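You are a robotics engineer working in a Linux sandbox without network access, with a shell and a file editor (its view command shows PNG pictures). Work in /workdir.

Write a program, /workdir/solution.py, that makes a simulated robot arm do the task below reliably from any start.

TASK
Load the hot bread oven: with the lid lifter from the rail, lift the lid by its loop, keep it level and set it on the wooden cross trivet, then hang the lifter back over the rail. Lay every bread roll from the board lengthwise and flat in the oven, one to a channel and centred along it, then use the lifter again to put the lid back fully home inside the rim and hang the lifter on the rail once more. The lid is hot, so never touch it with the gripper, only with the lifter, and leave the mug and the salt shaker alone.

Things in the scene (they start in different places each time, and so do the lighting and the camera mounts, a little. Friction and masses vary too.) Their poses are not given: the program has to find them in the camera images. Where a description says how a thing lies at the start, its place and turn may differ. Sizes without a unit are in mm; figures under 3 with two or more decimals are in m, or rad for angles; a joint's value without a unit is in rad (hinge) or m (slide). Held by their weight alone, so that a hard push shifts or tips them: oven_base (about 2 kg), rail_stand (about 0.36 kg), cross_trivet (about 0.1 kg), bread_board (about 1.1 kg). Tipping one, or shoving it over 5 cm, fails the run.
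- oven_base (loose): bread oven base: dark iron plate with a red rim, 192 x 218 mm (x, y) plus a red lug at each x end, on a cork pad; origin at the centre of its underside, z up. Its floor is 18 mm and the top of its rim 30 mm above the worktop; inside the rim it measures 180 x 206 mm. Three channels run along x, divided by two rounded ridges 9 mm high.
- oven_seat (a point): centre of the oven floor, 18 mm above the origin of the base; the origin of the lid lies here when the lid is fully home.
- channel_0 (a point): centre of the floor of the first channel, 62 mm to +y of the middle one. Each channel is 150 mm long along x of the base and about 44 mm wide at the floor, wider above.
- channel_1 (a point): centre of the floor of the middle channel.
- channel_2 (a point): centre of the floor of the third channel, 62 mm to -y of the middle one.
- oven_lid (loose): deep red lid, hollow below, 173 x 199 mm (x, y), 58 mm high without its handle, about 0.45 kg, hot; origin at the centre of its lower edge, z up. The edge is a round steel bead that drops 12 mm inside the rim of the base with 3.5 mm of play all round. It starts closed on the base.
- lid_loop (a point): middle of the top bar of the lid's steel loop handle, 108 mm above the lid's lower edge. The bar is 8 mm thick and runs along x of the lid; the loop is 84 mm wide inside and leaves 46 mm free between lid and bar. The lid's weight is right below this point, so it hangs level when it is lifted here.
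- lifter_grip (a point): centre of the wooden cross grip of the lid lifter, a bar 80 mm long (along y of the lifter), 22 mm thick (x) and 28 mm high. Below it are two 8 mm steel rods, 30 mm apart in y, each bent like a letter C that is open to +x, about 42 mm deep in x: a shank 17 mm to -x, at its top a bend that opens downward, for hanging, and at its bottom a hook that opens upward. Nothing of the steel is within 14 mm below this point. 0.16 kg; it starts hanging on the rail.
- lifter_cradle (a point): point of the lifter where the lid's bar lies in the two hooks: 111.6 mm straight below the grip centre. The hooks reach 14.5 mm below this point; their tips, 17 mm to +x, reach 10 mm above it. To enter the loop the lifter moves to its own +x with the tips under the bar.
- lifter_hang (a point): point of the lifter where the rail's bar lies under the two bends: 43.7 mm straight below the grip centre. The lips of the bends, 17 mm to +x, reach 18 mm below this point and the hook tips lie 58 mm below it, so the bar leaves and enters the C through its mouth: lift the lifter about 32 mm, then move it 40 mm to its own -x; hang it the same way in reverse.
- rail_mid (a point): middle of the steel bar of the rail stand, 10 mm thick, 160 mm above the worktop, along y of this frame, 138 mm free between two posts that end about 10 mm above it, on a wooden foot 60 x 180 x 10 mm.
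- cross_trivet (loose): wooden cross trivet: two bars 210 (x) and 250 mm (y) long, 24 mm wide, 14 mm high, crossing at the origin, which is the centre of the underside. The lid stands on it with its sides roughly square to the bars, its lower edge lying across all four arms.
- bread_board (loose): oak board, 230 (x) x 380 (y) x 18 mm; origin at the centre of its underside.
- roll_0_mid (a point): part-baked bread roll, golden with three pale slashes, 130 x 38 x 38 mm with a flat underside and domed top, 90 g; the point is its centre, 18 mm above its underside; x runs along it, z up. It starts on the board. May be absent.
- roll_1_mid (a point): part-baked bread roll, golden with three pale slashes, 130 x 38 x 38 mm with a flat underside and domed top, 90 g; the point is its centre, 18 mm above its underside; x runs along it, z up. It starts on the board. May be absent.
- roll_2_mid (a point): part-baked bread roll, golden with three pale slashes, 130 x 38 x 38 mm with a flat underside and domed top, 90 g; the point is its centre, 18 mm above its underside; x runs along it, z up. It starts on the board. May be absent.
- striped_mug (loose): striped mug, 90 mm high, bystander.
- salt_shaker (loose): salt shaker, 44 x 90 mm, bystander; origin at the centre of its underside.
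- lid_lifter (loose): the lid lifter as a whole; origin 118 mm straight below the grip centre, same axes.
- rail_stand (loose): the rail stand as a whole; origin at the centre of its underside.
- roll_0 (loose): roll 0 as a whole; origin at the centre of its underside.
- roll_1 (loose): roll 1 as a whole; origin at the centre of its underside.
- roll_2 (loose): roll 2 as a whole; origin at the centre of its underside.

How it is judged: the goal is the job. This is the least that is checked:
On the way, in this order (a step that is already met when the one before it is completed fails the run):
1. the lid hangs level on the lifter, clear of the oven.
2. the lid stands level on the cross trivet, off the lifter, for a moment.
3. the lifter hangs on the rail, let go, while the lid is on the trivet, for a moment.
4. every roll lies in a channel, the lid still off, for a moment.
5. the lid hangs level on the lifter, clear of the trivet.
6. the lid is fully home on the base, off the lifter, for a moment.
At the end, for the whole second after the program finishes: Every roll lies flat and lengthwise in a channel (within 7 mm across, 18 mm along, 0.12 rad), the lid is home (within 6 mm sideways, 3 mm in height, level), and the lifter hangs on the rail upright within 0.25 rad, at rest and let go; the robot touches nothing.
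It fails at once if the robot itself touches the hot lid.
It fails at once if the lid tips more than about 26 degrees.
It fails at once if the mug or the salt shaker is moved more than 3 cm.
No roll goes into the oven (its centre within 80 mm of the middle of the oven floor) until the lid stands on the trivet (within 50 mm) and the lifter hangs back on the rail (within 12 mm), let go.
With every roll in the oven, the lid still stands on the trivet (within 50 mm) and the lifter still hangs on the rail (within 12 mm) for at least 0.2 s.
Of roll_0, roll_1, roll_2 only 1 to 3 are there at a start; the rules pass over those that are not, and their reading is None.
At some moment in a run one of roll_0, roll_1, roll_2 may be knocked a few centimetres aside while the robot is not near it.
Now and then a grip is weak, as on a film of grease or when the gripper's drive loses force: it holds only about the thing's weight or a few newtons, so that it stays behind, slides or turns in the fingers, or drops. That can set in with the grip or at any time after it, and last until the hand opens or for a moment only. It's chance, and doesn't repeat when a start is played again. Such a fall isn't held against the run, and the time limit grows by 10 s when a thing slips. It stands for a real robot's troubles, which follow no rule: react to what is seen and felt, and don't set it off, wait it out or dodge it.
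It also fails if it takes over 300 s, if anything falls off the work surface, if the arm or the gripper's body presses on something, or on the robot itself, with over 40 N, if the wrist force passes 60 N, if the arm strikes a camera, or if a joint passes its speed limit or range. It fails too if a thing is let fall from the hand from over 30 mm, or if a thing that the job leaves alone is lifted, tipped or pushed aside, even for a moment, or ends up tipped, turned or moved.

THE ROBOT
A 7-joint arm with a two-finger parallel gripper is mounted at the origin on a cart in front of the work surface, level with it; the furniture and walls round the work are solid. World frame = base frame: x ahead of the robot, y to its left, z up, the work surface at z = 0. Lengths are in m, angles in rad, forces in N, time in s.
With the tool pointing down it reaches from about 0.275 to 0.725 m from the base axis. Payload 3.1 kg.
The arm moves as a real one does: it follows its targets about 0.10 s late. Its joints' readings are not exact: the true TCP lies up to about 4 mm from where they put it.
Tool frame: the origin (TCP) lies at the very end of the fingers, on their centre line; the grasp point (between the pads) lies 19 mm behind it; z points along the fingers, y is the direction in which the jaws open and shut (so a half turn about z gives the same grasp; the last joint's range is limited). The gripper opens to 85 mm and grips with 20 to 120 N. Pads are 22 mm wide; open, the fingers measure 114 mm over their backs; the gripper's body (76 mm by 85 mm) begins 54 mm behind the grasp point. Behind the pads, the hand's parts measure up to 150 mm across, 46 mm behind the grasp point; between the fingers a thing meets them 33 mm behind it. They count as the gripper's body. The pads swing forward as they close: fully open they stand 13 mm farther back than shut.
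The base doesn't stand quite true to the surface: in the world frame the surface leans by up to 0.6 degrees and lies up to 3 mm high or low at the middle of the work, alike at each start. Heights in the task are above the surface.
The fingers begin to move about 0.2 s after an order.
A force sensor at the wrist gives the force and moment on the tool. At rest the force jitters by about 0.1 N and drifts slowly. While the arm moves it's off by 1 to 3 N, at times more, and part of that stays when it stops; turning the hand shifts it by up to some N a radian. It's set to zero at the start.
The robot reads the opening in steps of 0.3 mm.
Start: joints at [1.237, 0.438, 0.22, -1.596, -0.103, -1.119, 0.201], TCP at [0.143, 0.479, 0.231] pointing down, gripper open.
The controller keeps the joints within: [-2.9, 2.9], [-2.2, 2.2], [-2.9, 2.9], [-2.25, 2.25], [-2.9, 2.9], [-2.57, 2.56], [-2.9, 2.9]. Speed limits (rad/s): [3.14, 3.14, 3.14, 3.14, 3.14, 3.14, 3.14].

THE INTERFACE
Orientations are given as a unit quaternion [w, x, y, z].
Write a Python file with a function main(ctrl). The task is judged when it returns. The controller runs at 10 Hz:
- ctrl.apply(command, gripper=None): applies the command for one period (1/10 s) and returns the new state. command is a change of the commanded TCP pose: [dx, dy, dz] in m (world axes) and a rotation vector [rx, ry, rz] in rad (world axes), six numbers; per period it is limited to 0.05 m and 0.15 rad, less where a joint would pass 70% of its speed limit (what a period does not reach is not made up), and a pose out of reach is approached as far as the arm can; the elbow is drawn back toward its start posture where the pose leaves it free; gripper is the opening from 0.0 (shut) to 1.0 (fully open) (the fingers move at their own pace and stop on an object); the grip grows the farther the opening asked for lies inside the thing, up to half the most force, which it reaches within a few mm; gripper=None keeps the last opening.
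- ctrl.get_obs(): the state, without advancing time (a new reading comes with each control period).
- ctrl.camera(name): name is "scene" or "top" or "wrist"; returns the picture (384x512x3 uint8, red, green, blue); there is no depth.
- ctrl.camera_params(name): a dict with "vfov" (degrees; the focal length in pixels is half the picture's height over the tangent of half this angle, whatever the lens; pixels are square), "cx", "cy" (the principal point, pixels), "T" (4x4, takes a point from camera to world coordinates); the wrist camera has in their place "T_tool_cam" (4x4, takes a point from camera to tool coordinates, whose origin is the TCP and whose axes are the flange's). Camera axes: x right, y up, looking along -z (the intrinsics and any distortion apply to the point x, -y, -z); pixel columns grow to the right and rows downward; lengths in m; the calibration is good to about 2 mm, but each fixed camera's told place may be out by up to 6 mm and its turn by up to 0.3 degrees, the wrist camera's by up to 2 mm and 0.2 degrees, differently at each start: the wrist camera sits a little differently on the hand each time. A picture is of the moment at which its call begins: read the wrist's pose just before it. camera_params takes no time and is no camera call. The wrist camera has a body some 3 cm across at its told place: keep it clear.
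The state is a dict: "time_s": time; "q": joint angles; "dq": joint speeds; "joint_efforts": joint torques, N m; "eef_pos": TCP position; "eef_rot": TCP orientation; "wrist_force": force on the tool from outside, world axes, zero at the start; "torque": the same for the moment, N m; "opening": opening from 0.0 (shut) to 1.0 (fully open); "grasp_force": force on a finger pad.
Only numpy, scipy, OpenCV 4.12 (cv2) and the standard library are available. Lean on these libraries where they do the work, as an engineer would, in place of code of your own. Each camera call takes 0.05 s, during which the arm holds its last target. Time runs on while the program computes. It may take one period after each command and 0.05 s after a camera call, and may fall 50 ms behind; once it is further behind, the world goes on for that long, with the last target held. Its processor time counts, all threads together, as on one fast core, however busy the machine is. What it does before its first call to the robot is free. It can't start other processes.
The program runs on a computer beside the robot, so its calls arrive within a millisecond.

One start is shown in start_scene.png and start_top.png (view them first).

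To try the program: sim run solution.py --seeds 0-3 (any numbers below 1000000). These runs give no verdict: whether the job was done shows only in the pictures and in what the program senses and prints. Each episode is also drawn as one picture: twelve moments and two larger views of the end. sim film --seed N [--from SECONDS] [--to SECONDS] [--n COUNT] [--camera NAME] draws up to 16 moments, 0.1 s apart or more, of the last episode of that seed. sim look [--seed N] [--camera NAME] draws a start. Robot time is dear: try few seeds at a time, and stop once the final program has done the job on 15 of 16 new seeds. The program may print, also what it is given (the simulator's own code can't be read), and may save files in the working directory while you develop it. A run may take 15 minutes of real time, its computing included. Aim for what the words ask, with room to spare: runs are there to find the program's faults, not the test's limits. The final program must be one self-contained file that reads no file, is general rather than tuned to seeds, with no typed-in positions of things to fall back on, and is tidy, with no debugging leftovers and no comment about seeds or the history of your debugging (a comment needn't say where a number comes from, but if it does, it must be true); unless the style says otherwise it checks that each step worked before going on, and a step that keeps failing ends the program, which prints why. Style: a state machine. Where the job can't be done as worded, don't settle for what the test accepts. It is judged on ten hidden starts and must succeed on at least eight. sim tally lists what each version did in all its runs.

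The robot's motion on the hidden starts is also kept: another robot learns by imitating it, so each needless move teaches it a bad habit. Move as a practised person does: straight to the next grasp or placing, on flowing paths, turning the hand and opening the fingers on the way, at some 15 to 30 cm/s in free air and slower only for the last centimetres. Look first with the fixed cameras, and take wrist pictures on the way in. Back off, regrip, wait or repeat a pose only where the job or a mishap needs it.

View /workdir/start_scene.png

View /workdir/start_top.png

```bash
cd /workdir; ls -la; sim --help; sim run --help; sim look --help; sim film --help; python3 -V; nproc; python3 -c "import matplotlib"
```

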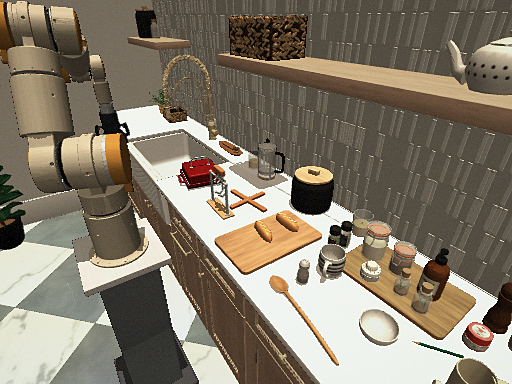

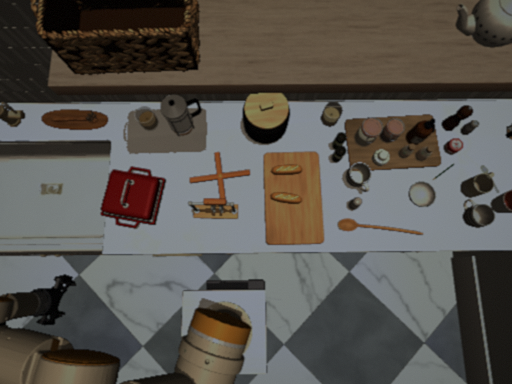

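```text
total 652
drwxr-xr-x  3 agent agent   4096 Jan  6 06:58 .
drwxr-xr-x 23 root  root    4096 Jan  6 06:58 ..
drwxr-xr-x  2 agent agent   4096 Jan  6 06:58 pics
-rw-r--r--  1 agent agent 389693 Jan  1  1970 start_scene.png
-rw-r--r--  1 agent agent 258728 Jan  1  1970 start_top.png
usage: sim [-h] {run,look,film,tally} ...

positional arguments:
  {run,look,film,tally}

options:
  -h, --help            show this help message and exit
usage: sim run [-h] [--seeds SEEDS] [--film] program

positional arguments:
  program

options:
  -h, --help     show this help message and exit
  --seeds SEEDS
  --film
usage: sim look [-h] [--seed SEED] [--camera CAMERA]

options:
  -h, --help       show this help message and exit
  --seed SEED
  --camera CAMERA
usage: sim film [-h] [--seed SEED] [--from START] [--to STOP] [--n N]
                [--camera CAMERA]

options:
  -h, --help       show this help message and exit
  --seed SEED
  --from START
  --to STOP
  --n N
  --camera CAMERA
Python 3.13.15
4
Traceback (most recent call last):
  File "<string>", line 1, in <module>
    import matplotlib
ModuleNotFoundError: No module named 'matplotlib'
```

```bash
cd /workdir; mkdir -p d; cat > grab.py <<'E'
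import numpy as np, cv2, pickle, time, os
def main(ctrl):
    o=ctrl.get_obs()
    d={'obs':o}
    for n in ('scene','top','wrist'):
        d[n]=ctrl.camera(n); d[n+'_p']=ctrl.camera_params(n)
    k=len([f for f in os.listdir('/workdir/d') if f.startswith('s')])
    pickle.dump(d,open(f'/workdir/d/s{k}.pkl','wb'))
    if k==0:
        print(o)
        for n in ('scene','top','wrist'): print(d[n+'_p'])
E
time sim run grab.py --seeds 0-7; ls d pics; sim tally
```

```text
seed 0: ran (1.45 s)
  peaks (forces smoothed over 0.04 s; joint_speed as a share of its limit): {'wrist_N': 0.28, 'joint_speed': 0.0}
seed 1: ran (1.45 s)
  peaks (forces smoothed over 0.04 s; joint_speed as a share of its limit): {'wrist_N': 0.28, 'joint_speed': 0.0}
seed 2: ran (1.45 s)
  peaks (forces smoothed over 0.04 s; joint_speed as a share of its limit): {'wrist_N': 0.28, 'joint_speed': 0.0}
seed 3: ran (1.45 s)
  peaks (forces smoothed over 0.04 s; joint_speed as a share of its limit): {'wrist_N': 0.28, 'joint_speed': 0.0}
  printed:
    {'time_s': 0.0, 'q': array([ 1.23744606,  0.44520087,  0.22065631, -1.59596412, -0.10169121,
           -1.11934176,  0.20130029]), 'dq': array([-6.05692266e-03, -2.35473637e-03, -6.46405265e-03,  1.77863414e-03,
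           -2.41176656e-03, -8.04124760e-04, -7.59929042e-05]), 'joint_efforts': array([-3.73142878e-01, -6.27327699e+01, -3.68729314e+00,  3.08422707e+01,
           -1.86465962e+00, -1.39036300e-01,  1.06062454e-02]), 'eef_pos': array([0.14163996, 0.47832526, 0.22745075]), 'eef_rot': array([ 0.00161781,  0.80165359,  0.59777569, -0.0036237 ]), 'wrist_force': array([0., 0., 0.]), 'torque': array([-0.00318733, -0.00443097, -0.00677572]), 'grasp_force': 0.0, 'opening': 1.0012177985948476}
    {'vfov': 64.06391640091876, 'cx': 250.42675069424413, 'cy': 196.5126379116954, 'T': array([[ 0.85958985,  0.24037554, -0.45091562, -0.06774889],
           [-0.51075484,  0.43064519, -0.74409288, -1.07000497],
           [ 0.01532291,  0.86992202,  0.4929512 ,  0.77667676],
           [ 0.        ,  0.        ,  0.        ,  1.        ]])}
    {'vfov': 56.565395101511974, 'cx': 255.87506386056782, 'cy': 191.66057689629463, 'T': array([[ 0.01860008,  0.98073186, -0.19447122,  0.25211176],
           [-0.99981382,  0.01724592, -0.00865422, -0.13677128],
           [-0.00513364,  0.19459598,  0.98087005,  1.44267193],
           [ 0.        ,  0.        ,  0.        ,  1.        ]])}
    {'vfov': 70.2374047526445, 'cx': 261.12393773851966, 'cy': 189.40910695035546, 'T_tool_cam': array([[ 7.36168494e-05,  9.60825723e-01,  2.77153252e-01,
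             7.00085679e-02],
           [ 9.99999477e-01,  2.12122944e-04, -1.00099851e-03,
             1.14573974e-02],
           [-1.02057568e-03,  2.77153180e-01, -9.60825204e-01,
            -1.43192479e-01],
           [ 0.00000000e+00,  0.00000000e+00,  0.00000000e+00,
             1.00000000e+00]])}
seed 4: ran (1.45 s)
  peaks (forces smoothed over 0.04 s; joint_speed as a share of its limit): {'wrist_N': 0.28, 'joint_speed': 0.0}
seed 5: ran (1.45 s)
  peaks (forces smoothed over 0.04 s; joint_speed as a share of its limit): {'wrist_N': 0.28, 'joint_speed': 0.0}
seed 6: ran (1.45 s)
  peaks (forces smoothed over 0.04 s; joint_speed as a share of its limit): {'wrist_N': 0.28, 'joint_speed': 0.0}
seed 7: ran (1.45 s)
  peaks (forces smoothed over 0.04 s; joint_speed as a share of its limit): {'wrist_N': 0.28, 'joint_speed': 0.0}
8 run
d:
s0.pkl
s1.pkl
s2.pkl
s3.pkl
s4.pkl
s5.pkl
s6.pkl
s7.pkl

pics:
version 1, grab.py: 8 runs, on seeds 0-7; peak wrist force 0 N, highest fall 0 mm, largest shift of a thing to be left alone 0 mm
The program as it stands hasn't run.

real	0m21.242s
user	0m0.035s
sys	0m0.004s
```

```bash
cd /workdir; cat > v.py <<'E'
import pickle,cv2,numpy as np
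np.set_printoptions(precision=3,suppress=True)
D=[pickle.load(open(f'd/s{k}.pkl','rb')) for k in range(8)]
for n in ('scene','top','wrist'):
    ims=[d[n][...,::-1] for d in D]
    cv2.imwrite(f'd/{n}.png',np.vstack([np.hstack(ims[i:i+3]) for i in (0,3)]+[np.hstack(ims[6:]+[ims[0]*0])]))
for d in D:
    for n in ('scene','top','wrist'):
        p=d[n+'_p']; T=p.get('T',p.get('T_tool_cam')); print(n,round(p['vfov'],1),round(p['cx']),round(p['cy']),T[:3,3],-T[:3,2],list(p.keys()))
    print(d['obs']['eef_pos'])
E
python3 v.py; ls pics
```

View /workdir/d/top.png

View /workdir/d/scene.png

View /workdir/d/wrist.png

```text
scene 64.1 250 197 [-0.068 -1.07   0.777] [ 0.451  0.744 -0.493] ['vfov', 'cx', 'cy', 'T']
top 56.6 256 192 [ 0.252 -0.137  1.443] [ 0.194  0.009 -0.981] ['vfov', 'cx', 'cy', 'T']
wrist 70.2 261 189 [ 0.07   0.011 -0.143] [-0.277  0.001  0.961] ['vfov', 'cx', 'cy', 'T_tool_cam']
[0.142 0.478 0.227]
scene 64.1 250 197 [-0.073 -1.081  0.764] [ 0.455  0.742 -0.493] ['vfov', 'cx', 'cy', 'T']
top 56.6 256 192 [ 0.251 -0.118  1.423] [ 0.212  0.004 -0.977] ['vfov', 'cx', 'cy', 'T']
wrist 70.2 261 189 [ 0.07   0.011 -0.143] [-0.277  0.001  0.961] ['vfov', 'cx', 'cy', 'T_tool_cam']
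[0.142 0.478 0.227]
scene 64.1 250 197 [-0.057 -1.063  0.766] [ 0.464  0.737 -0.492] ['vfov', 'cx', 'cy', 'T']
top 56.6 256 192 [ 0.25  -0.129  1.419] [ 0.188 -0.001 -0.982] ['vfov', 'cx', 'cy', 'T']
wrist 70.2 261 189 [ 0.07   0.011 -0.143] [-0.277  0.001  0.961] ['vfov', 'cx', 'cy', 'T_tool_cam']
[0.142 0.478 0.227]
scene 64.1 250 197 [-0.077 -1.082  0.772] [ 0.459  0.735 -0.499] ['vfov', 'cx', 'cy', 'T']
top 56.6 256 192 [ 0.237 -0.136  1.448] [ 0.206  0.009 -0.978] ['vfov', 'cx', 'cy', 'T']
wrist 70.2 261 189 [ 0.07   0.011 -0.143] [-0.277  0.001  0.961] ['vfov', 'cx', 'cy', 'T_tool_cam']
[0.142 0.478 0.227]
scene 64.1 250 197 [-0.066 -1.054  0.765] [ 0.474  0.738 -0.48 ] ['vfov', 'cx', 'cy', 'T']
top 56.6 256 192 [ 0.227 -0.13   1.446] [ 0.218  0.001 -0.976] ['vfov', 'cx', 'cy', 'T']
wrist 70.2 261 189 [ 0.07   0.011 -0.143] [-0.277  0.001  0.961] ['vfov', 'cx', 'cy', 'T_tool_cam']
[0.142 0.478 0.227]
scene 64.1 250 197 [-0.061 -1.059  0.788] [ 0.456  0.725 -0.516] ['vfov', 'cx', 'cy', 'T']
top 56.6 256 192 [ 0.253 -0.13   1.416] [ 0.213 -0.003 -0.977] ['vfov', 'cx', 'cy', 'T']
wrist 70.2 261 189 [ 0.07   0.011 -0.143] [-0.277  0.001  0.961] ['vfov', 'cx', 'cy', 'T_tool_cam']
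[0.142 0.478 0.227]
scene 64.1 250 197 [-0.055 -1.054  0.789] [ 0.458  0.735 -0.5  ] ['vfov', 'cx', 'cy', 'T']
top 56.6 256 192 [ 0.235 -0.149  1.446] [ 0.202  0.011 -0.979] ['vfov', 'cx', 'cy', 'T']
wrist 70.2 261 189 [ 0.07   0.011 -0.143] [-0.277  0.001  0.961] ['vfov', 'cx', 'cy', 'T_tool_cam']
[0.142 0.478 0.227]
scene 64.1 250 197 [-0.087 -1.075  0.761] [ 0.484  0.735 -0.476] ['vfov', 'cx', 'cy', 'T']
top 56.6 256 192 [ 0.252 -0.12   1.416] [ 0.196 -0.021 -0.98 ] ['vfov', 'cx', 'cy', 'T']
wrist 70.2 261 189 [ 0.07   0.011 -0.143] [-0.277  0.001  0.961] ['vfov', 'cx', 'cy', 'T_tool_cam']
[0.142 0.478 0.227]
```

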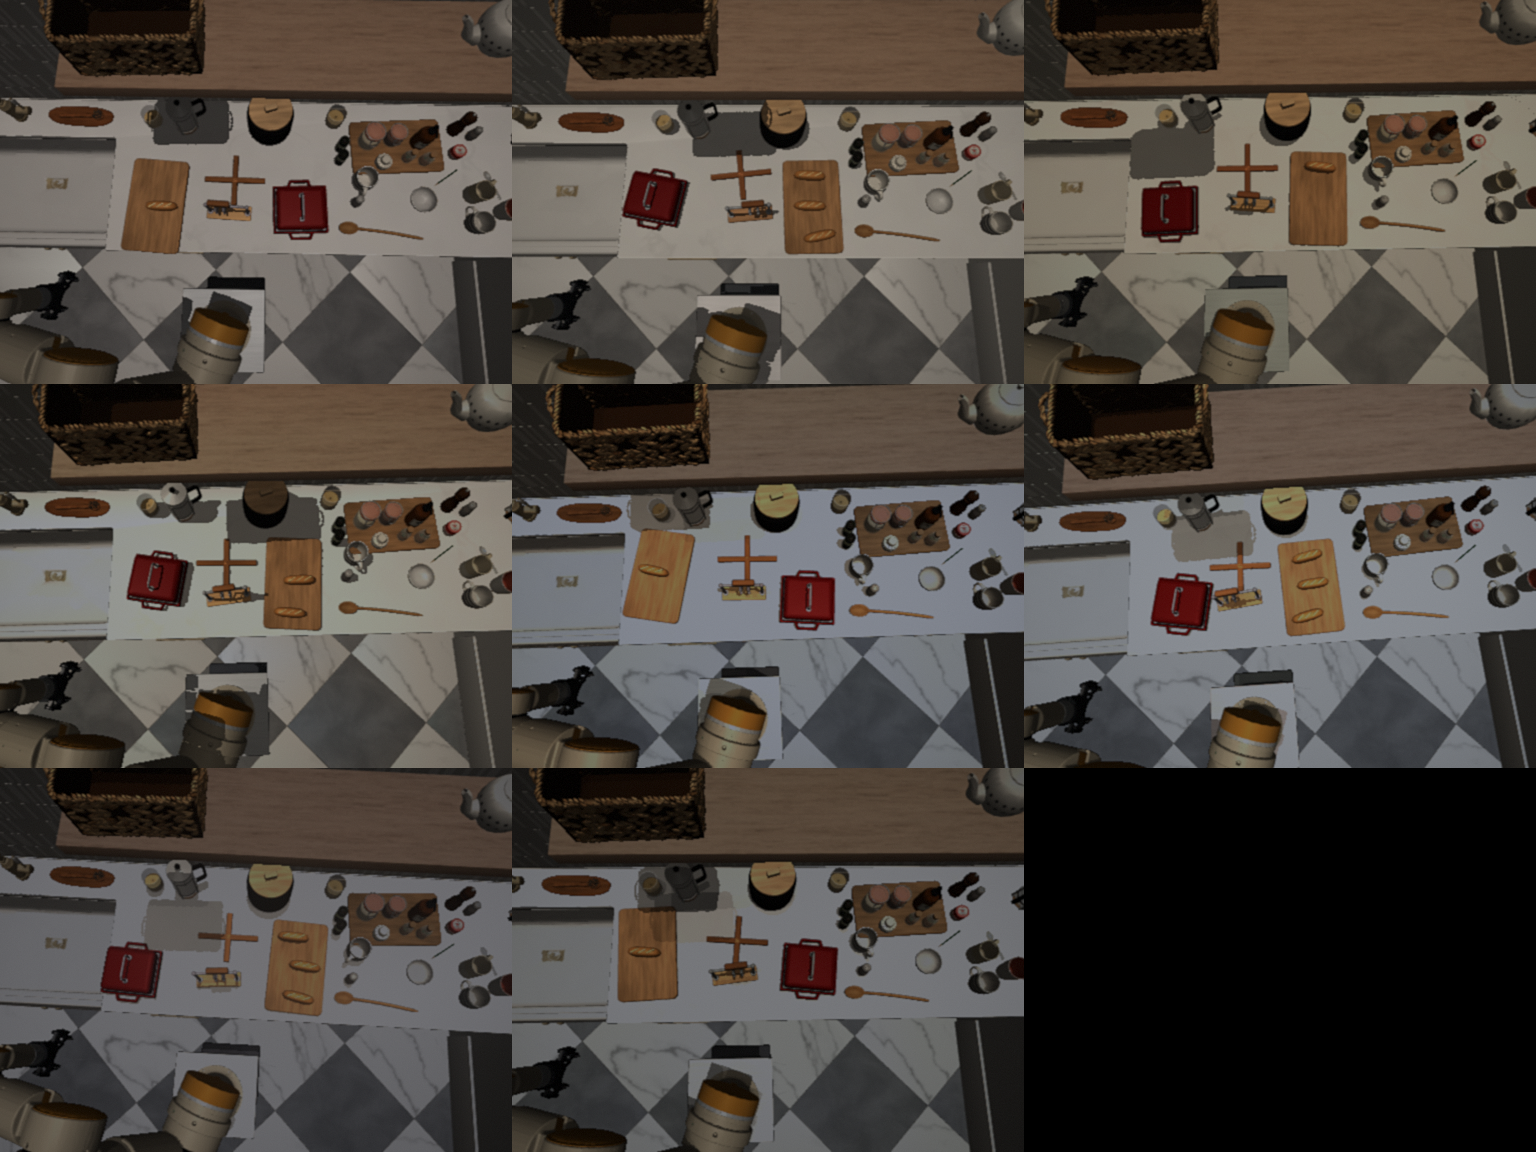

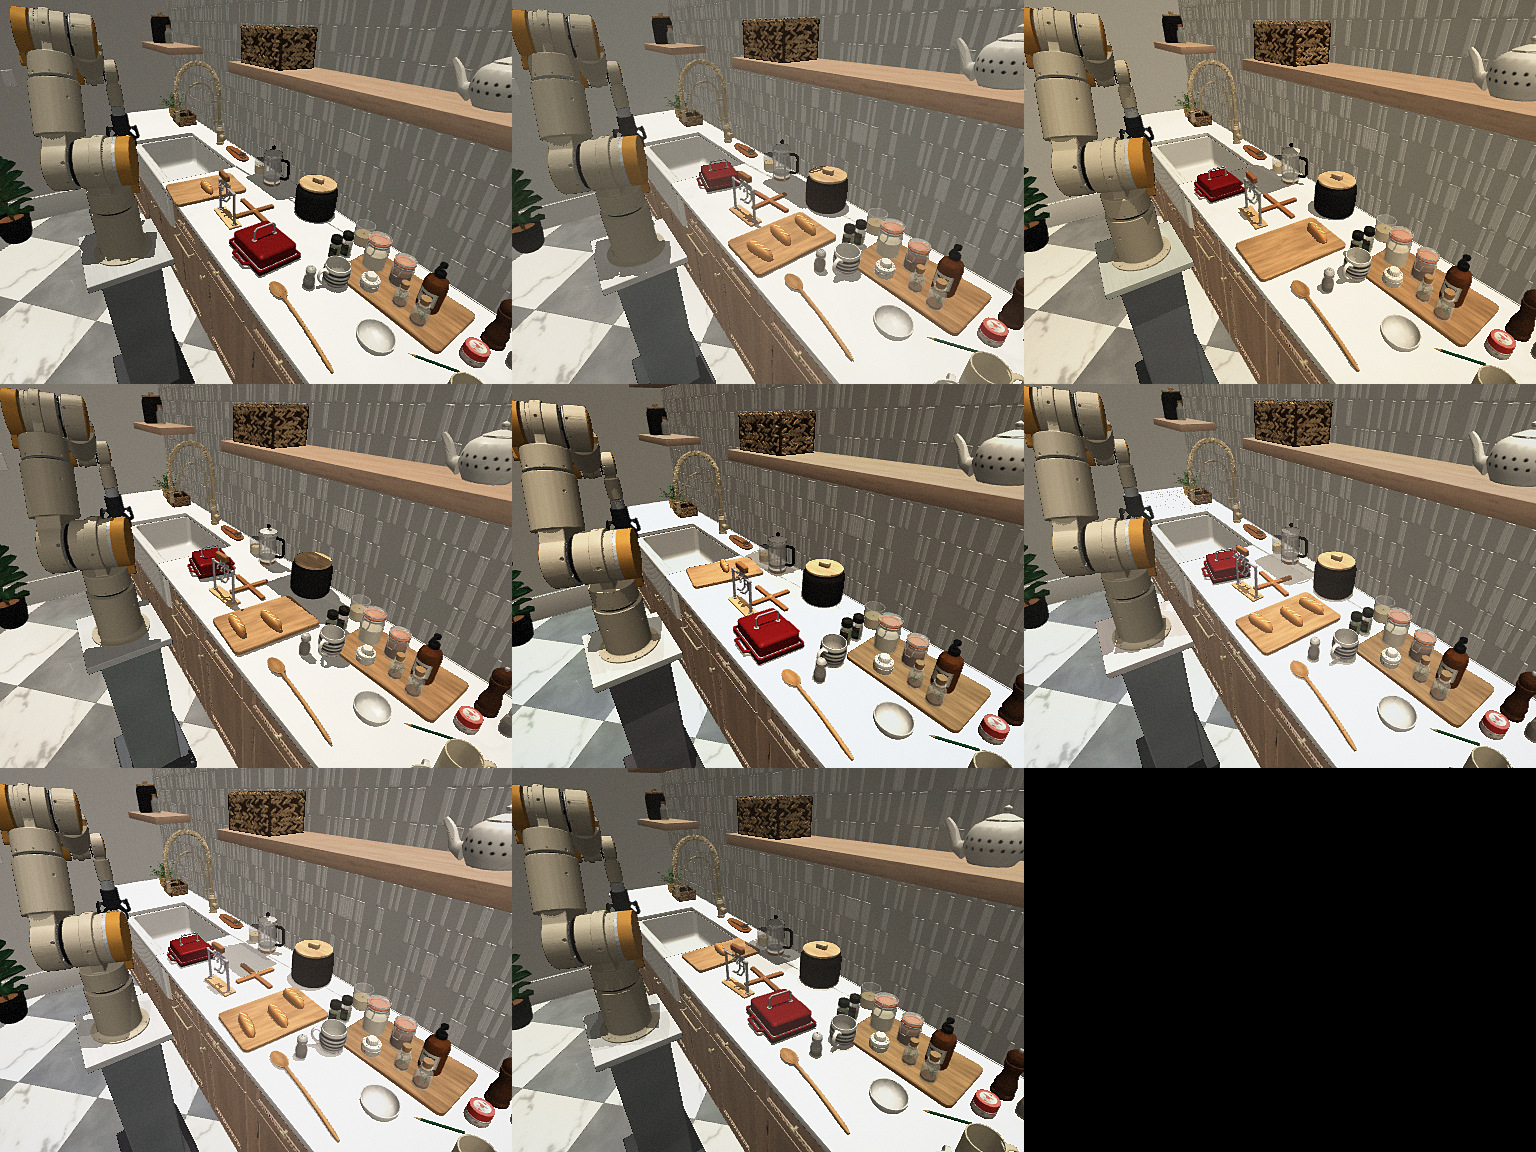

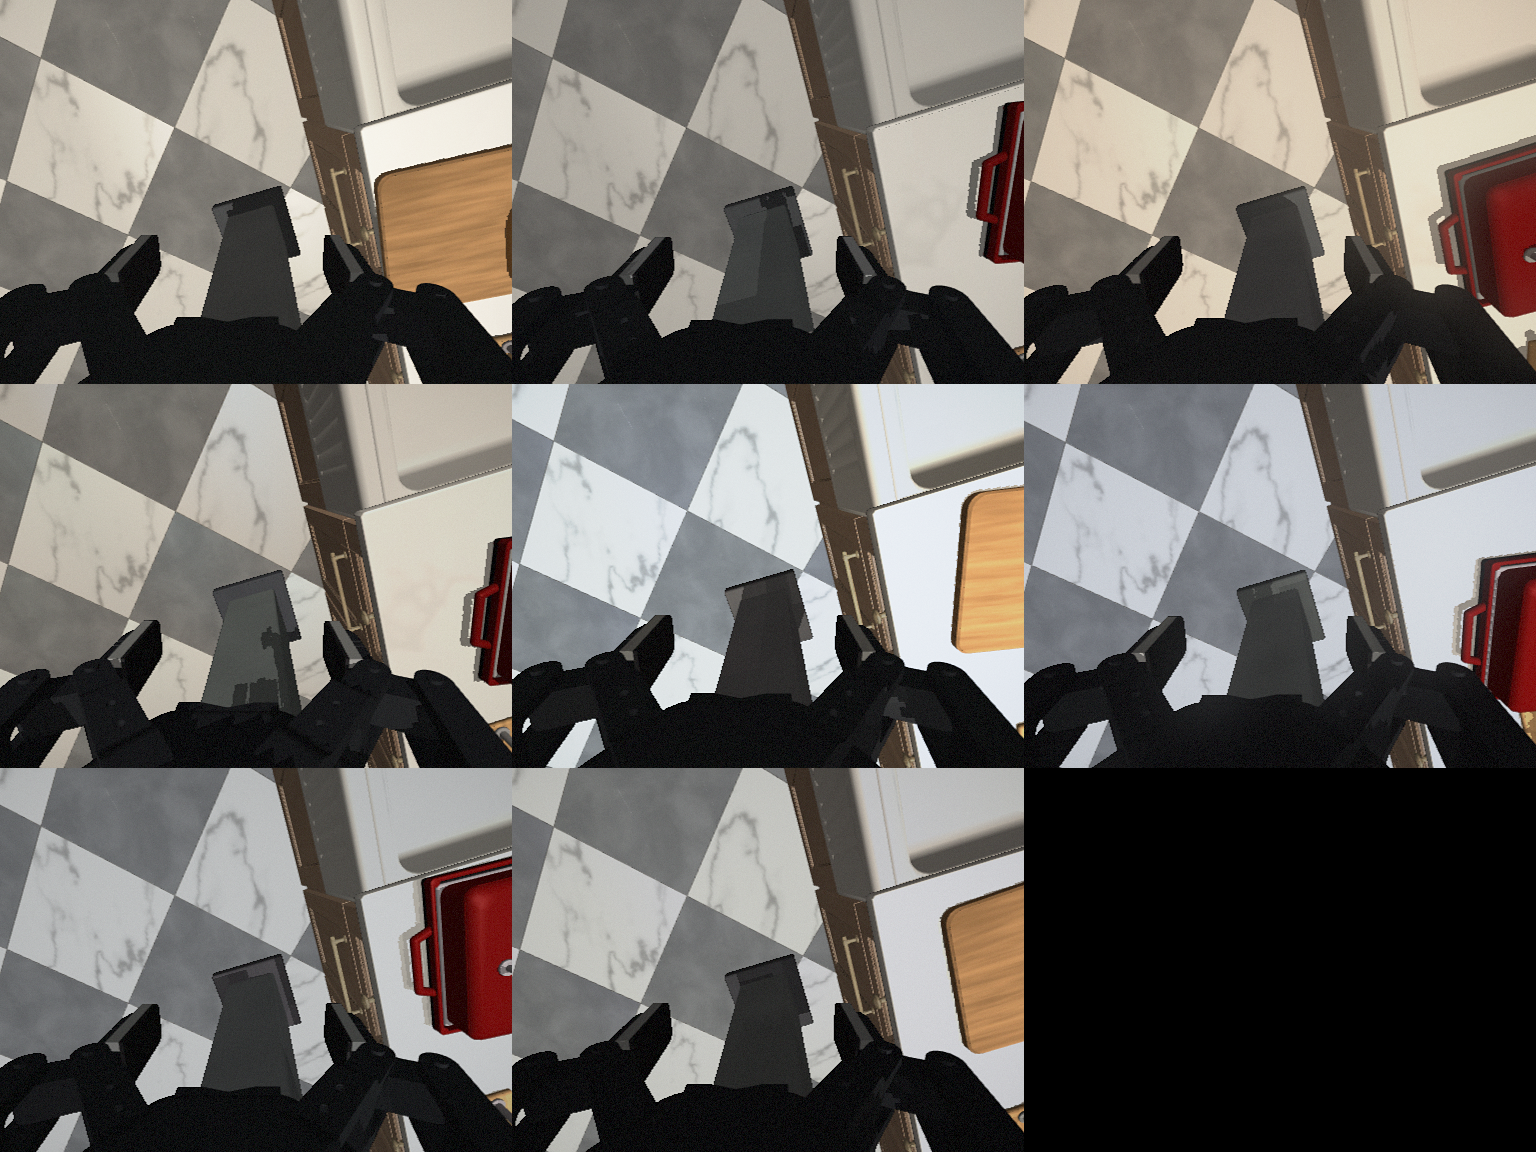

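```bash
cd /workdir; cat > v2.py <<'E'
import pickle,cv2,numpy as np
np.set_printoptions(precision=3,suppress=True)
D=[pickle.load(open(f'd/s{k}.pkl','rb')) for k in range(8)]
def proj(p,P):
    T=p['T']; c=(P-T[:3,3])@T[:3,:3]; f=192/np.tan(np.radians(p['vfov'])/2)
    return np.stack([p['cx']+f*c[...,0]/-c[...,2],p['cy']-f*c[...,1]/-c[...,2]],-1)
out=[]
for d in D:
    xs=np.arange(.9,.2,-.0015); ys=np.arange(.55,-.65,-.0015)
    P=np.stack(np.broadcast_arrays(xs[:,None],ys[None],0.),-1)
    uv=proj(d['top_p'],P).astype(np.float32)
    im=cv2.remap(d['top'],uv[...,0],uv[...,1],cv2.INTER_CUBIC)[...,::-1]
    im=cv2.convertScaleAbs(im,alpha=1.7)
    for x in np.arange(.2,.9,.1): cv2.putText(im,f'{x:.1f}',(0,int((.9-x)/.0015)),0,.4,(0,255,0)); cv2.line(im,(0,int((.9-x)/.0015)),(30,int((.9-x)/.0015)),(0,255,0))
    for y in np.arange(-.6,.6,.1): cv2.putText(im,f'|{y:.1f}',(int((.55-y)/.0015),460),0,.4,(0,255,0))
    out.append(im)
cv2.imwrite('d/a.png',np.vstack([np.hstack(out[i:i+2]) for i in range(0,8,2)]))
cv2.imwrite('d/b.png',np.vstack([np.hstack([cv2.resize(d['scene'][150:250,185:295,::-1],None,fx=4,fy=4,interpolation=cv2.INTER_CUBIC) for d in D[i:i+4]]) for i in (0,4)]))
E
python3 v2.py
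```

View /workdir/d/a.png

View /workdir/d/b.png

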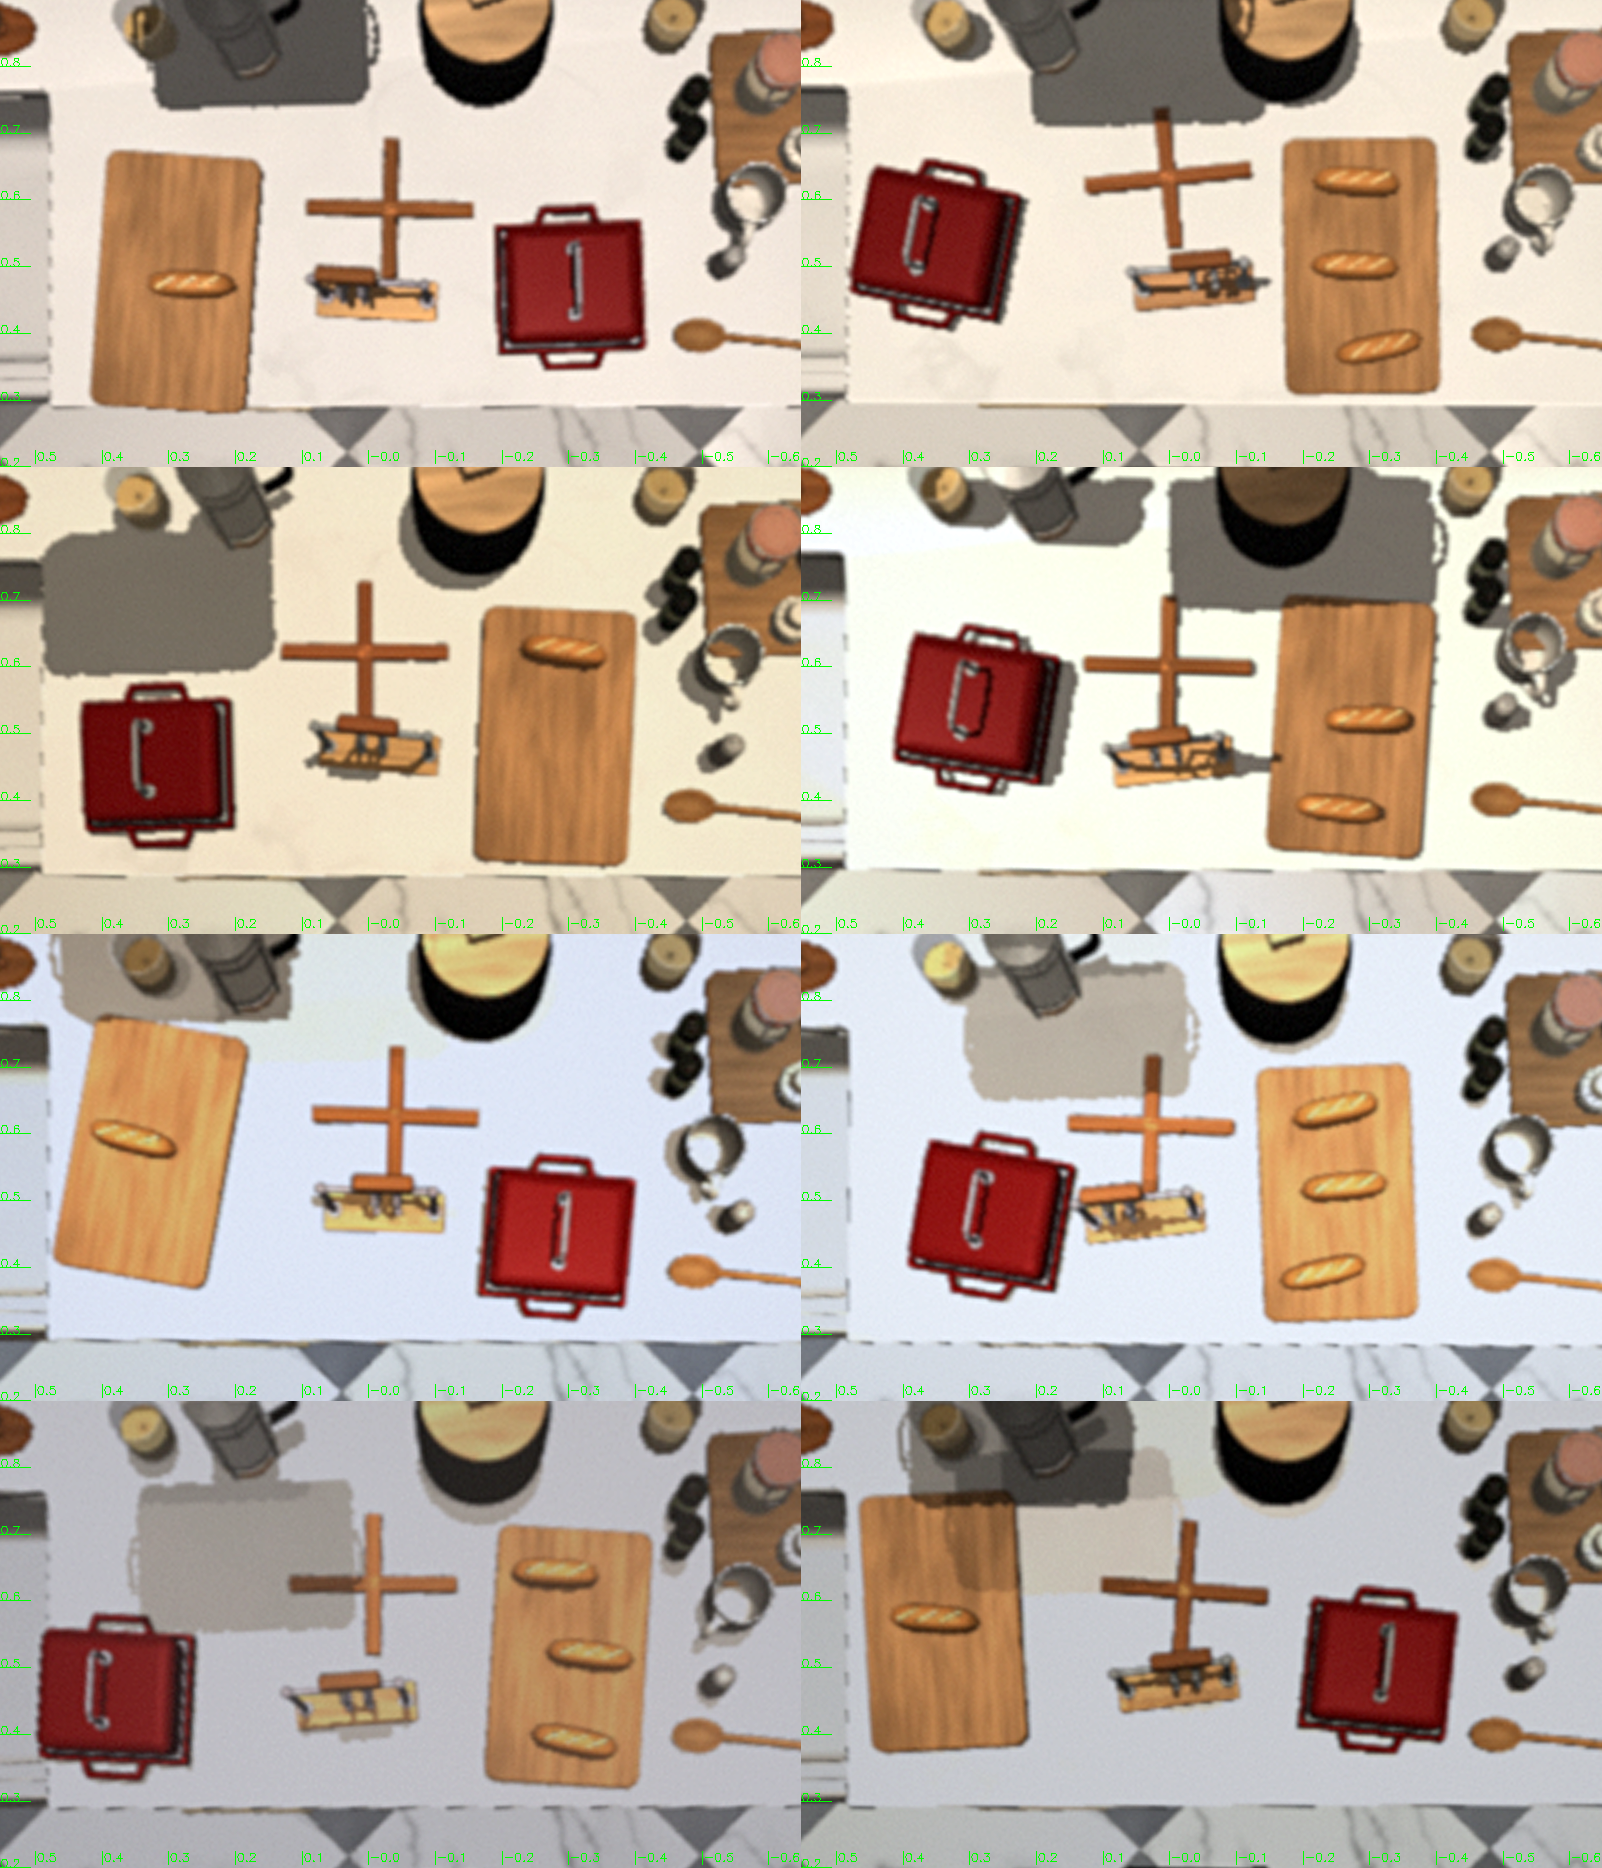

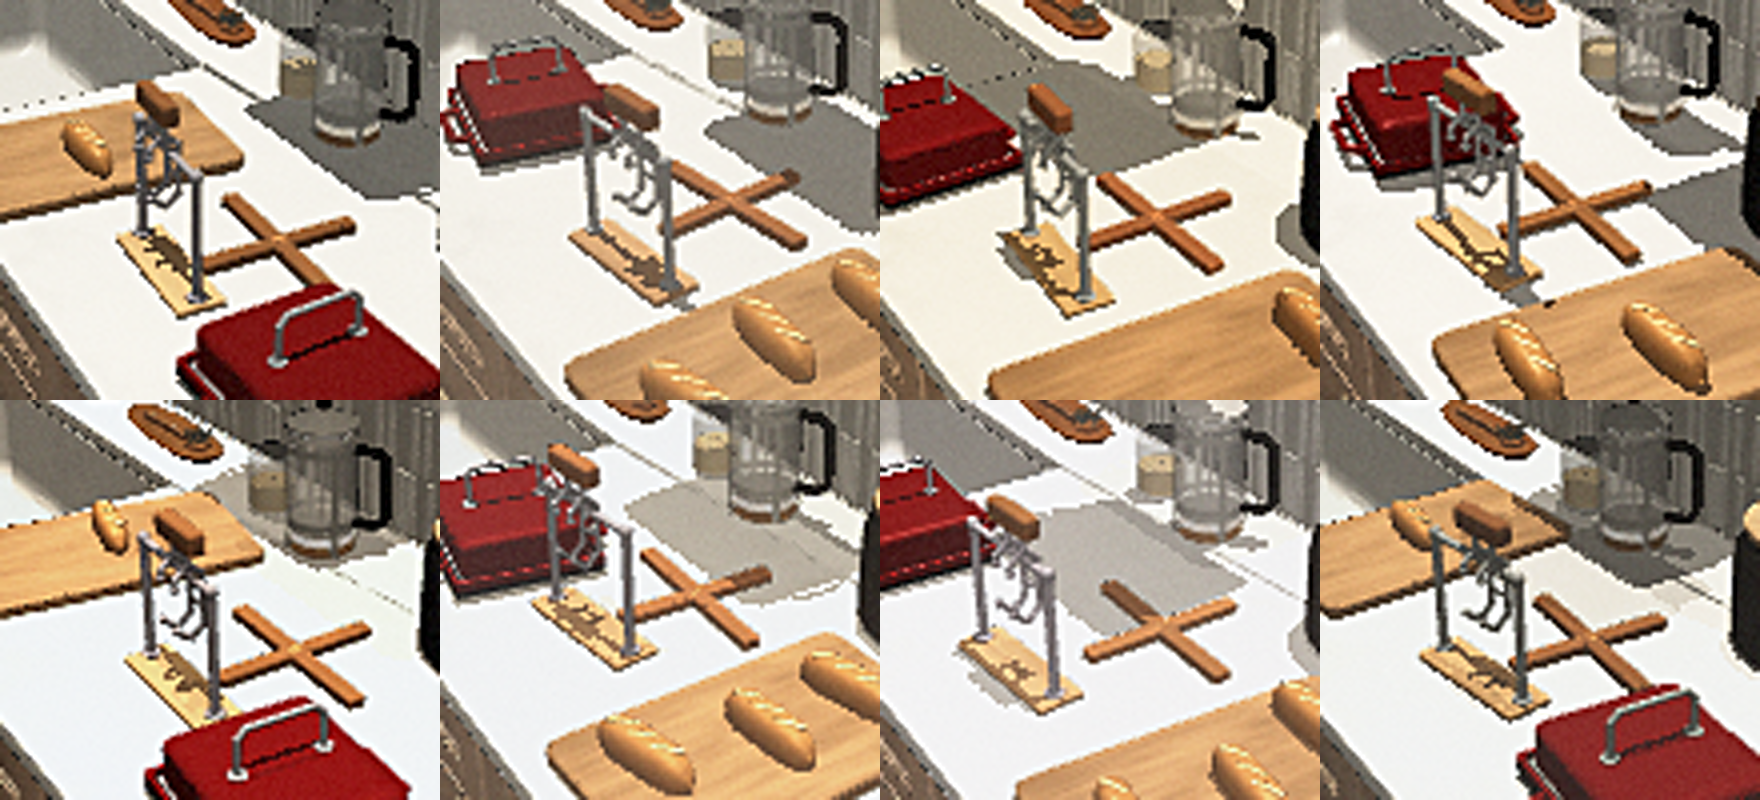

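```bash
cd /workdir; cat > vis.py <<'E'
import numpy as np, cv2
from scipy.spatial.transform import Rotation
class View:
    def __init__(s, img, p, tool=None):
        s.img=img; s.T=np.array(p['T']) if tool is None else tool@np.array(p['T_tool_cam'])
        s.f=img.shape[0]/2/np.tan(np.radians(p['vfov'])/2); s.c=np.array([p['cx'],p['cy']])
    def project(s,P):
        c=(P-s.T[:3,3])@s.T[:3,:3]
        return s.c+s.f*c[...,:2]*[1,-1]/-c[...,2:]
    def ray(s,uv):
        d=(np.asarray(uv,float)-s.c)/s.f
        return s.T[:3,:3]@np.array([d[0],-d[1],-1])
    def back(s,uv,z):
        d=s.ray(uv); o=s.T[:3,3]; return o+d*(z-o[2])/d[2]
    def plan(s,img,z,x0,x1,y0,y1,res):
        xs=np.arange(x0,x1,res); ys=np.arange(y0,y1,res)
        P=np.stack(np.broadcast_arrays(xs[None],ys[:,None],z),-1)
        uv=s.project(P).astype(np.float32)
        return cv2.remap(img,uv[...,0],uv[...,1],cv2.INTER_LINEAR)
def toolT(o):
    T=np.eye(4); T[:3,:3]=Rotation.from_quat(np.roll(o['eef_rot'],-1)).as_matrix(); T[:3,3]=o['eef_pos']; return T
E
cat > v3.py <<'E'
import pickle
from vis import *
np.set_printoptions(precision=3,suppress=True)
D=[pickle.load(open(f'd/s{k}.pkl','rb')) for k in range(8)]
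out=[]
for d in D:
    v=View(d['top'],d['top_p'])
    im=v.plan(d['top'].astype(np.float32),0.02,.26,.8,-.55,.55,.003)
    w=np.median(im.reshape(-1,3),0); print(w)
    im=im/w
    r,g,b=cv2.split(im+.03)
    A=np.log(r/g); B=np.log(g/b)
    out.append(np.hstack([np.clip(A*200,0,255),np.clip(B*250,0,255),np.clip(g*250,0,255)]))
cv2.imwrite('d/a.png',np.vstack([np.hstack(out[i:i+3]) for i in (0,3)]))
# shelf edge
d=D[0]
a=View(d['top'],d['top_p']);b=View(d['scene'],d['scene_p'])
o=a.T[:3,3];r=a.ray([300,89]);o2=b.T[:3,3];r2=b.ray([400,110])
t=np.linalg.solve(np.array([r[[0,2]],-r2[[0,2]]]).T,(o2-o)[[0,2]]);print(o+t[0]*r,o2+t[1]*r2)
E
python3 v3.py
```

View /workdir/d/a.png

```text
[133.419 125.119 119.074]
[134.264 128.    118.812]
[118.688 103.97   90.049]
[133.214 131.219 123.082]
[127.203 124.683 131.305]
[132.631 127.98  132.984]
[105.328  95.453  93.863]
[109.848 109.    107.531]
[ 0.698 -0.239  0.58 ] [ 0.698 -0.566  0.58 ]
[ WARN:0@0.499] global loadsave.cpp:1063 imwrite_ Unsupported depth image for selected encoder is fallbacked to CV_8U.
```

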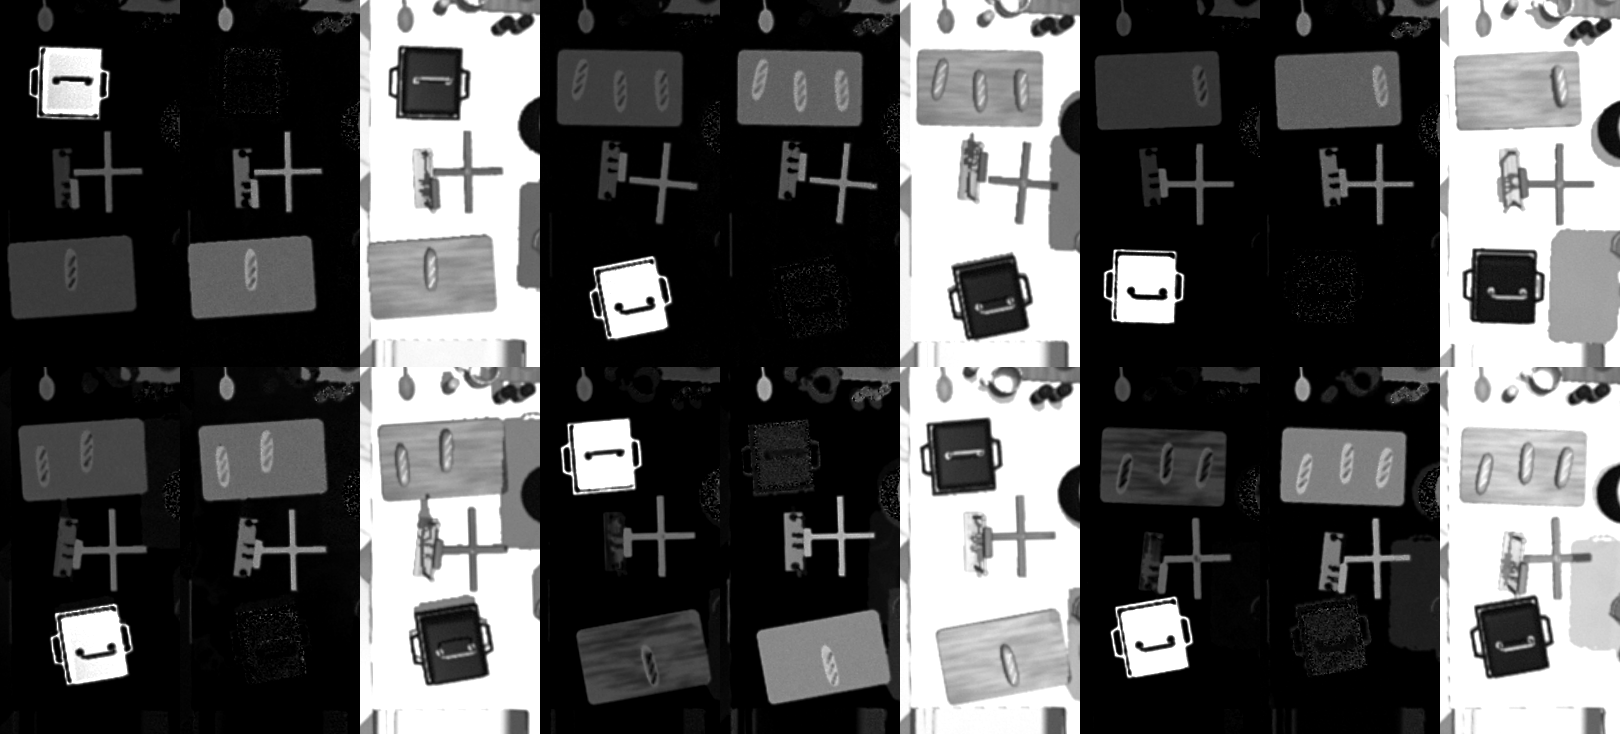

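```bash
cd /workdir; cat > rec.py <<'E'
"""dev harness: records everything the program senses"""
import pickle, os, time, numpy as np
class Rec:
    def __init__(s,c): s.c=c; s.log=[]; s.pics=[]; s.notes=[]; s.last=None
    def apply(s,cmd,gripper=None):
        o=s.c.apply(cmd,gripper=gripper); s.log.append((np.array(cmd),gripper,o)); s.last=o; return o
    def get_obs(s): s.last=s.c.get_obs(); return s.last
    def camera(s,n):
        o=s.c.get_obs(); im=s.c.camera(n); s.pics.append((n,o,im,s.c.camera_params(n))); return im
    def camera_params(s,n): return s.c.camera_params(n)
    def save(s,tag):
        k='%s_%05d'%(tag,int(abs(s.c.camera_params('top')['T'][0][3])*1e7)%100000)
        pickle.dump(dict(log=s.log,pics=s.pics,notes=s.notes),open(f'/workdir/d/{k}.pkl','wb')); print('saved',k)
E
cat > ex1.py <<'E'
import sys; sys.path.insert(0,'/workdir')
from vis import *; from rec import Rec
def Rz(a): return Rotation.from_euler('z',a)*Rotation.from_euler('x',np.pi)
def main(c):
    c=Rec(c); o=c.get_obs()
    v=View(c.camera('top'),c.camera_params('top')); c.camera('scene')
    im=v.plan(v.img.astype(np.float32),0.02,.26,.8,-.55,.55,.003); im/=np.median(im.reshape(-1,3),0)
    A=np.log((im[...,0]+.03)/(im[...,1]+.03)); ys,xs=np.nonzero(A>.9); ov=np.array([.26+xs.mean()*.003,-.55+ys.mean()*.003]); print(ov)
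    st=dict(p=o['eef_pos'].copy(),R=Rotation.from_matrix(toolT(o)[:3,:3]))
    def go(p,yaw,T,snap=4,g=None):
        p0=st['p'].copy();R0=st['R'];dr=(Rz(yaw)*R0.inv()).as_rotvec();n=int(T*10);s0=0
        for i in range(1,n+1):
            u=i/n;s=u**3*(10-15*u+6*u*u)
            c.apply(np.r_[(np.array(p)-p0),dr]*(s-s0),g);s0=s
            if i%snap==0:c.camera('wrist')
        st['p']=np.array(p);st['R']=Rz(yaw)
        for i in range(5):o=c.apply(np.zeros(6))
        c.camera('wrist');c.camera('scene');print(p,o['eef_pos'].round(4),o['q'].round(2),o['wrist_force'].round(1),o['time_s'])
    go([.44,.0,.33],np.pi/2,2.5)
    go([.44,.0,.26],np.pi/2,1)
    go([.36,.0,.26],0,2)
    go([.5,.0,.3],0,1.2)
    go([ov[0],ov[1]-.04,.3],0,2,g=.26)
    go([ov[0],ov[1]-.04,.22],0,1,g=0)
    go([ov[0],ov[1]-.04,.3],0,1,g=1)
    go([.5,-np.sign(ov[1])*.3,.3],np.pi/2,3)
    go([.5,-np.sign(ov[1])*.3,.12],np.pi/2,1.5,g=.7)
    go([.64,-np.sign(ov[1])*.3,.12],np.pi/2,1.5)
    c.save('e1')
E
sim run ex1.py --seeds 0-1; ls pics
```

```text
seed 0: ran (26.07 s, 0.07 s of it while the program computed)
  peaks (forces smoothed over 0.04 s; joint_speed as a share of its limit): {'wrist_N': 4.39, 'joint_speed': 0.55}
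  printed:
    [0.53644444 0.3448424 ]
    [0.44, 0.0, 0.33] [0.4416 0.0009 0.3333] [ 0.12  0.29  0.   -1.5   0.01 -1.35 -1.45] [-0.3 -0.1  0.1] 3.4
    [0.44, 0.0, 0.26] [0.4408 0.0008 0.2619] [ 0.08  0.33  0.06 -1.67 -0.01 -1.14 -1.44] [-0.2 -0.  -0.3] 5.1
    [0.36, 0.0, 0.26] [0.3612 0.001  0.2638] [ 0.25  0.19 -0.11 -1.86  0.02 -1.08  0.13] [ 0.9 -0.5 -0. ] 7.95
    [0.5, 0.0, 0.3] [0.5018 0.0009 0.3033] [ 0.03  0.41  0.12 -1.42 -0.05 -1.31  0.15] [ 0.4 -0.6 -0.1] 9.9
    [np.float64(0.5364444444444445), np.float64(0.30484239558707654), 0.3] [0.5372 0.3075 0.3039] [ 0.4   0.63  0.43 -1.02 -0.26 -1.53  0.76] [ 0.5 -0.8  0.2] 12.75
    [np.float64(0.5364444444444445), np.float64(0.30484239558707654), 0.22] [0.5376 0.3055 0.2239] [ 0.41  0.68  0.38 -1.19 -0.25 -1.31  0.77] [ 0.5 -0.8  0. ] 14.45
    [np.float64(0.5364444444444445), np.float64(0.30484239558707654), 0.3] [0.5379 0.3058 0.304 ] [ 0.39  0.63  0.45 -1.03 -0.26 -1.52  0.77] [ 0.6 -0.5 -0.2] 16.15
    [0.5, np.float64(-0.3), 0.3] [ 0.5003 -0.3012  0.304 ] [-0.7   0.54  0.44 -1.19 -0.21 -1.46 -1.86] [-0.1  0.1  0.1] 20.1
    [0.5, np.float64(-0.3), 0.12] [ 0.5002 -0.2994  0.1234] [-0.64  0.72  0.31 -1.45 -0.23 -1.01 -1.84] [-0.1  0.5 -0. ] 22.35
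    [0.64, np.float64(-0.3), 0.12] [ 0.6416 -0.2986  0.1236] [-0.56  1.01  0.52 -0.84 -0.43 -1.38 -1.75] [-0.1  0.1  0.2] 24.6
    saved e1_06963
seed 1: ran (26.0 s)
  peaks (forces smoothed over 0.04 s; joint_speed as a share of its limit): {'wrist_N': 4.4, 'joint_speed': 0.55}
  printed:
    [0.45213323 0.31355432]
    [0.44, 0.0, 0.33] [0.4416 0.0009 0.3333] [ 0.12  0.29  0.   -1.5   0.01 -1.35 -1.45] [0.2 0.1 0.4] 3.4
    [0.44, 0.0, 0.26] [0.4408 0.0008 0.2619] [ 0.08  0.33  0.06 -1.67 -0.01 -1.14 -1.44] [ 0.3  0.4 -0.4] 5.1
    [0.36, 0.0, 0.26] [0.3612 0.001  0.2638] [ 0.25  0.19 -0.11 -1.86  0.02 -1.08  0.13] [-0.3 -0.1  0.1] 7.95
    [0.5, 0.0, 0.3] [0.5018 0.0009 0.3033] [ 0.03  0.41  0.12 -1.42 -0.05 -1.31  0.15] [-0.7 -0.1 -0. ] 9.9
    [np.float64(0.45213322759714514), np.float64(0.2735543219666931), 0.3] [0.4534 0.2743 0.3038] [ 0.45  0.42  0.3  -1.38 -0.13 -1.35  0.76] [-0.8 -0.2  0.2] 12.75
    [np.float64(0.45213322759714514), np.float64(0.2735543219666931), 0.22] [0.4536 0.2742 0.2241] [ 0.48  0.5   0.26 -1.52 -0.14 -1.14  0.77] [-0.9  0.2  0.3] 14.45
    [np.float64(0.45213322759714514), np.float64(0.2735543219666931), 0.3] [0.4533 0.2742 0.3037] [ 0.46  0.43  0.3  -1.38 -0.13 -1.35  0.76] [-0.4  0.2 -0.1] 16.15
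    [0.5, np.float64(-0.3), 0.3] [ 0.5013 -0.2991  0.3039] [-0.67  0.55  0.4  -1.17 -0.2  -1.46 -1.88] [ 0.1  0.1 -0.3] 20.1
    [0.5, np.float64(-0.3), 0.12] [ 0.5011 -0.2995  0.1241] [-0.63  0.72  0.29 -1.44 -0.22 -1.01 -1.85] [ 0.3 -0.1  0.4] 22.35
    [0.64, np.float64(-0.3), 0.12] [ 0.642  -0.2983  0.1236] [-0.56  1.01  0.51 -0.84 -0.43 -1.38 -1.75] [ 0.1  0.1 -0.1] 24.6
    saved e1_04451
seed 0 drawn, picture: /workdir/pics/film_10_0.png
seed 1 drawn, picture: /workdir/pics/film_10_1.png
2 run
film_10_0.png
film_10_1.png
```

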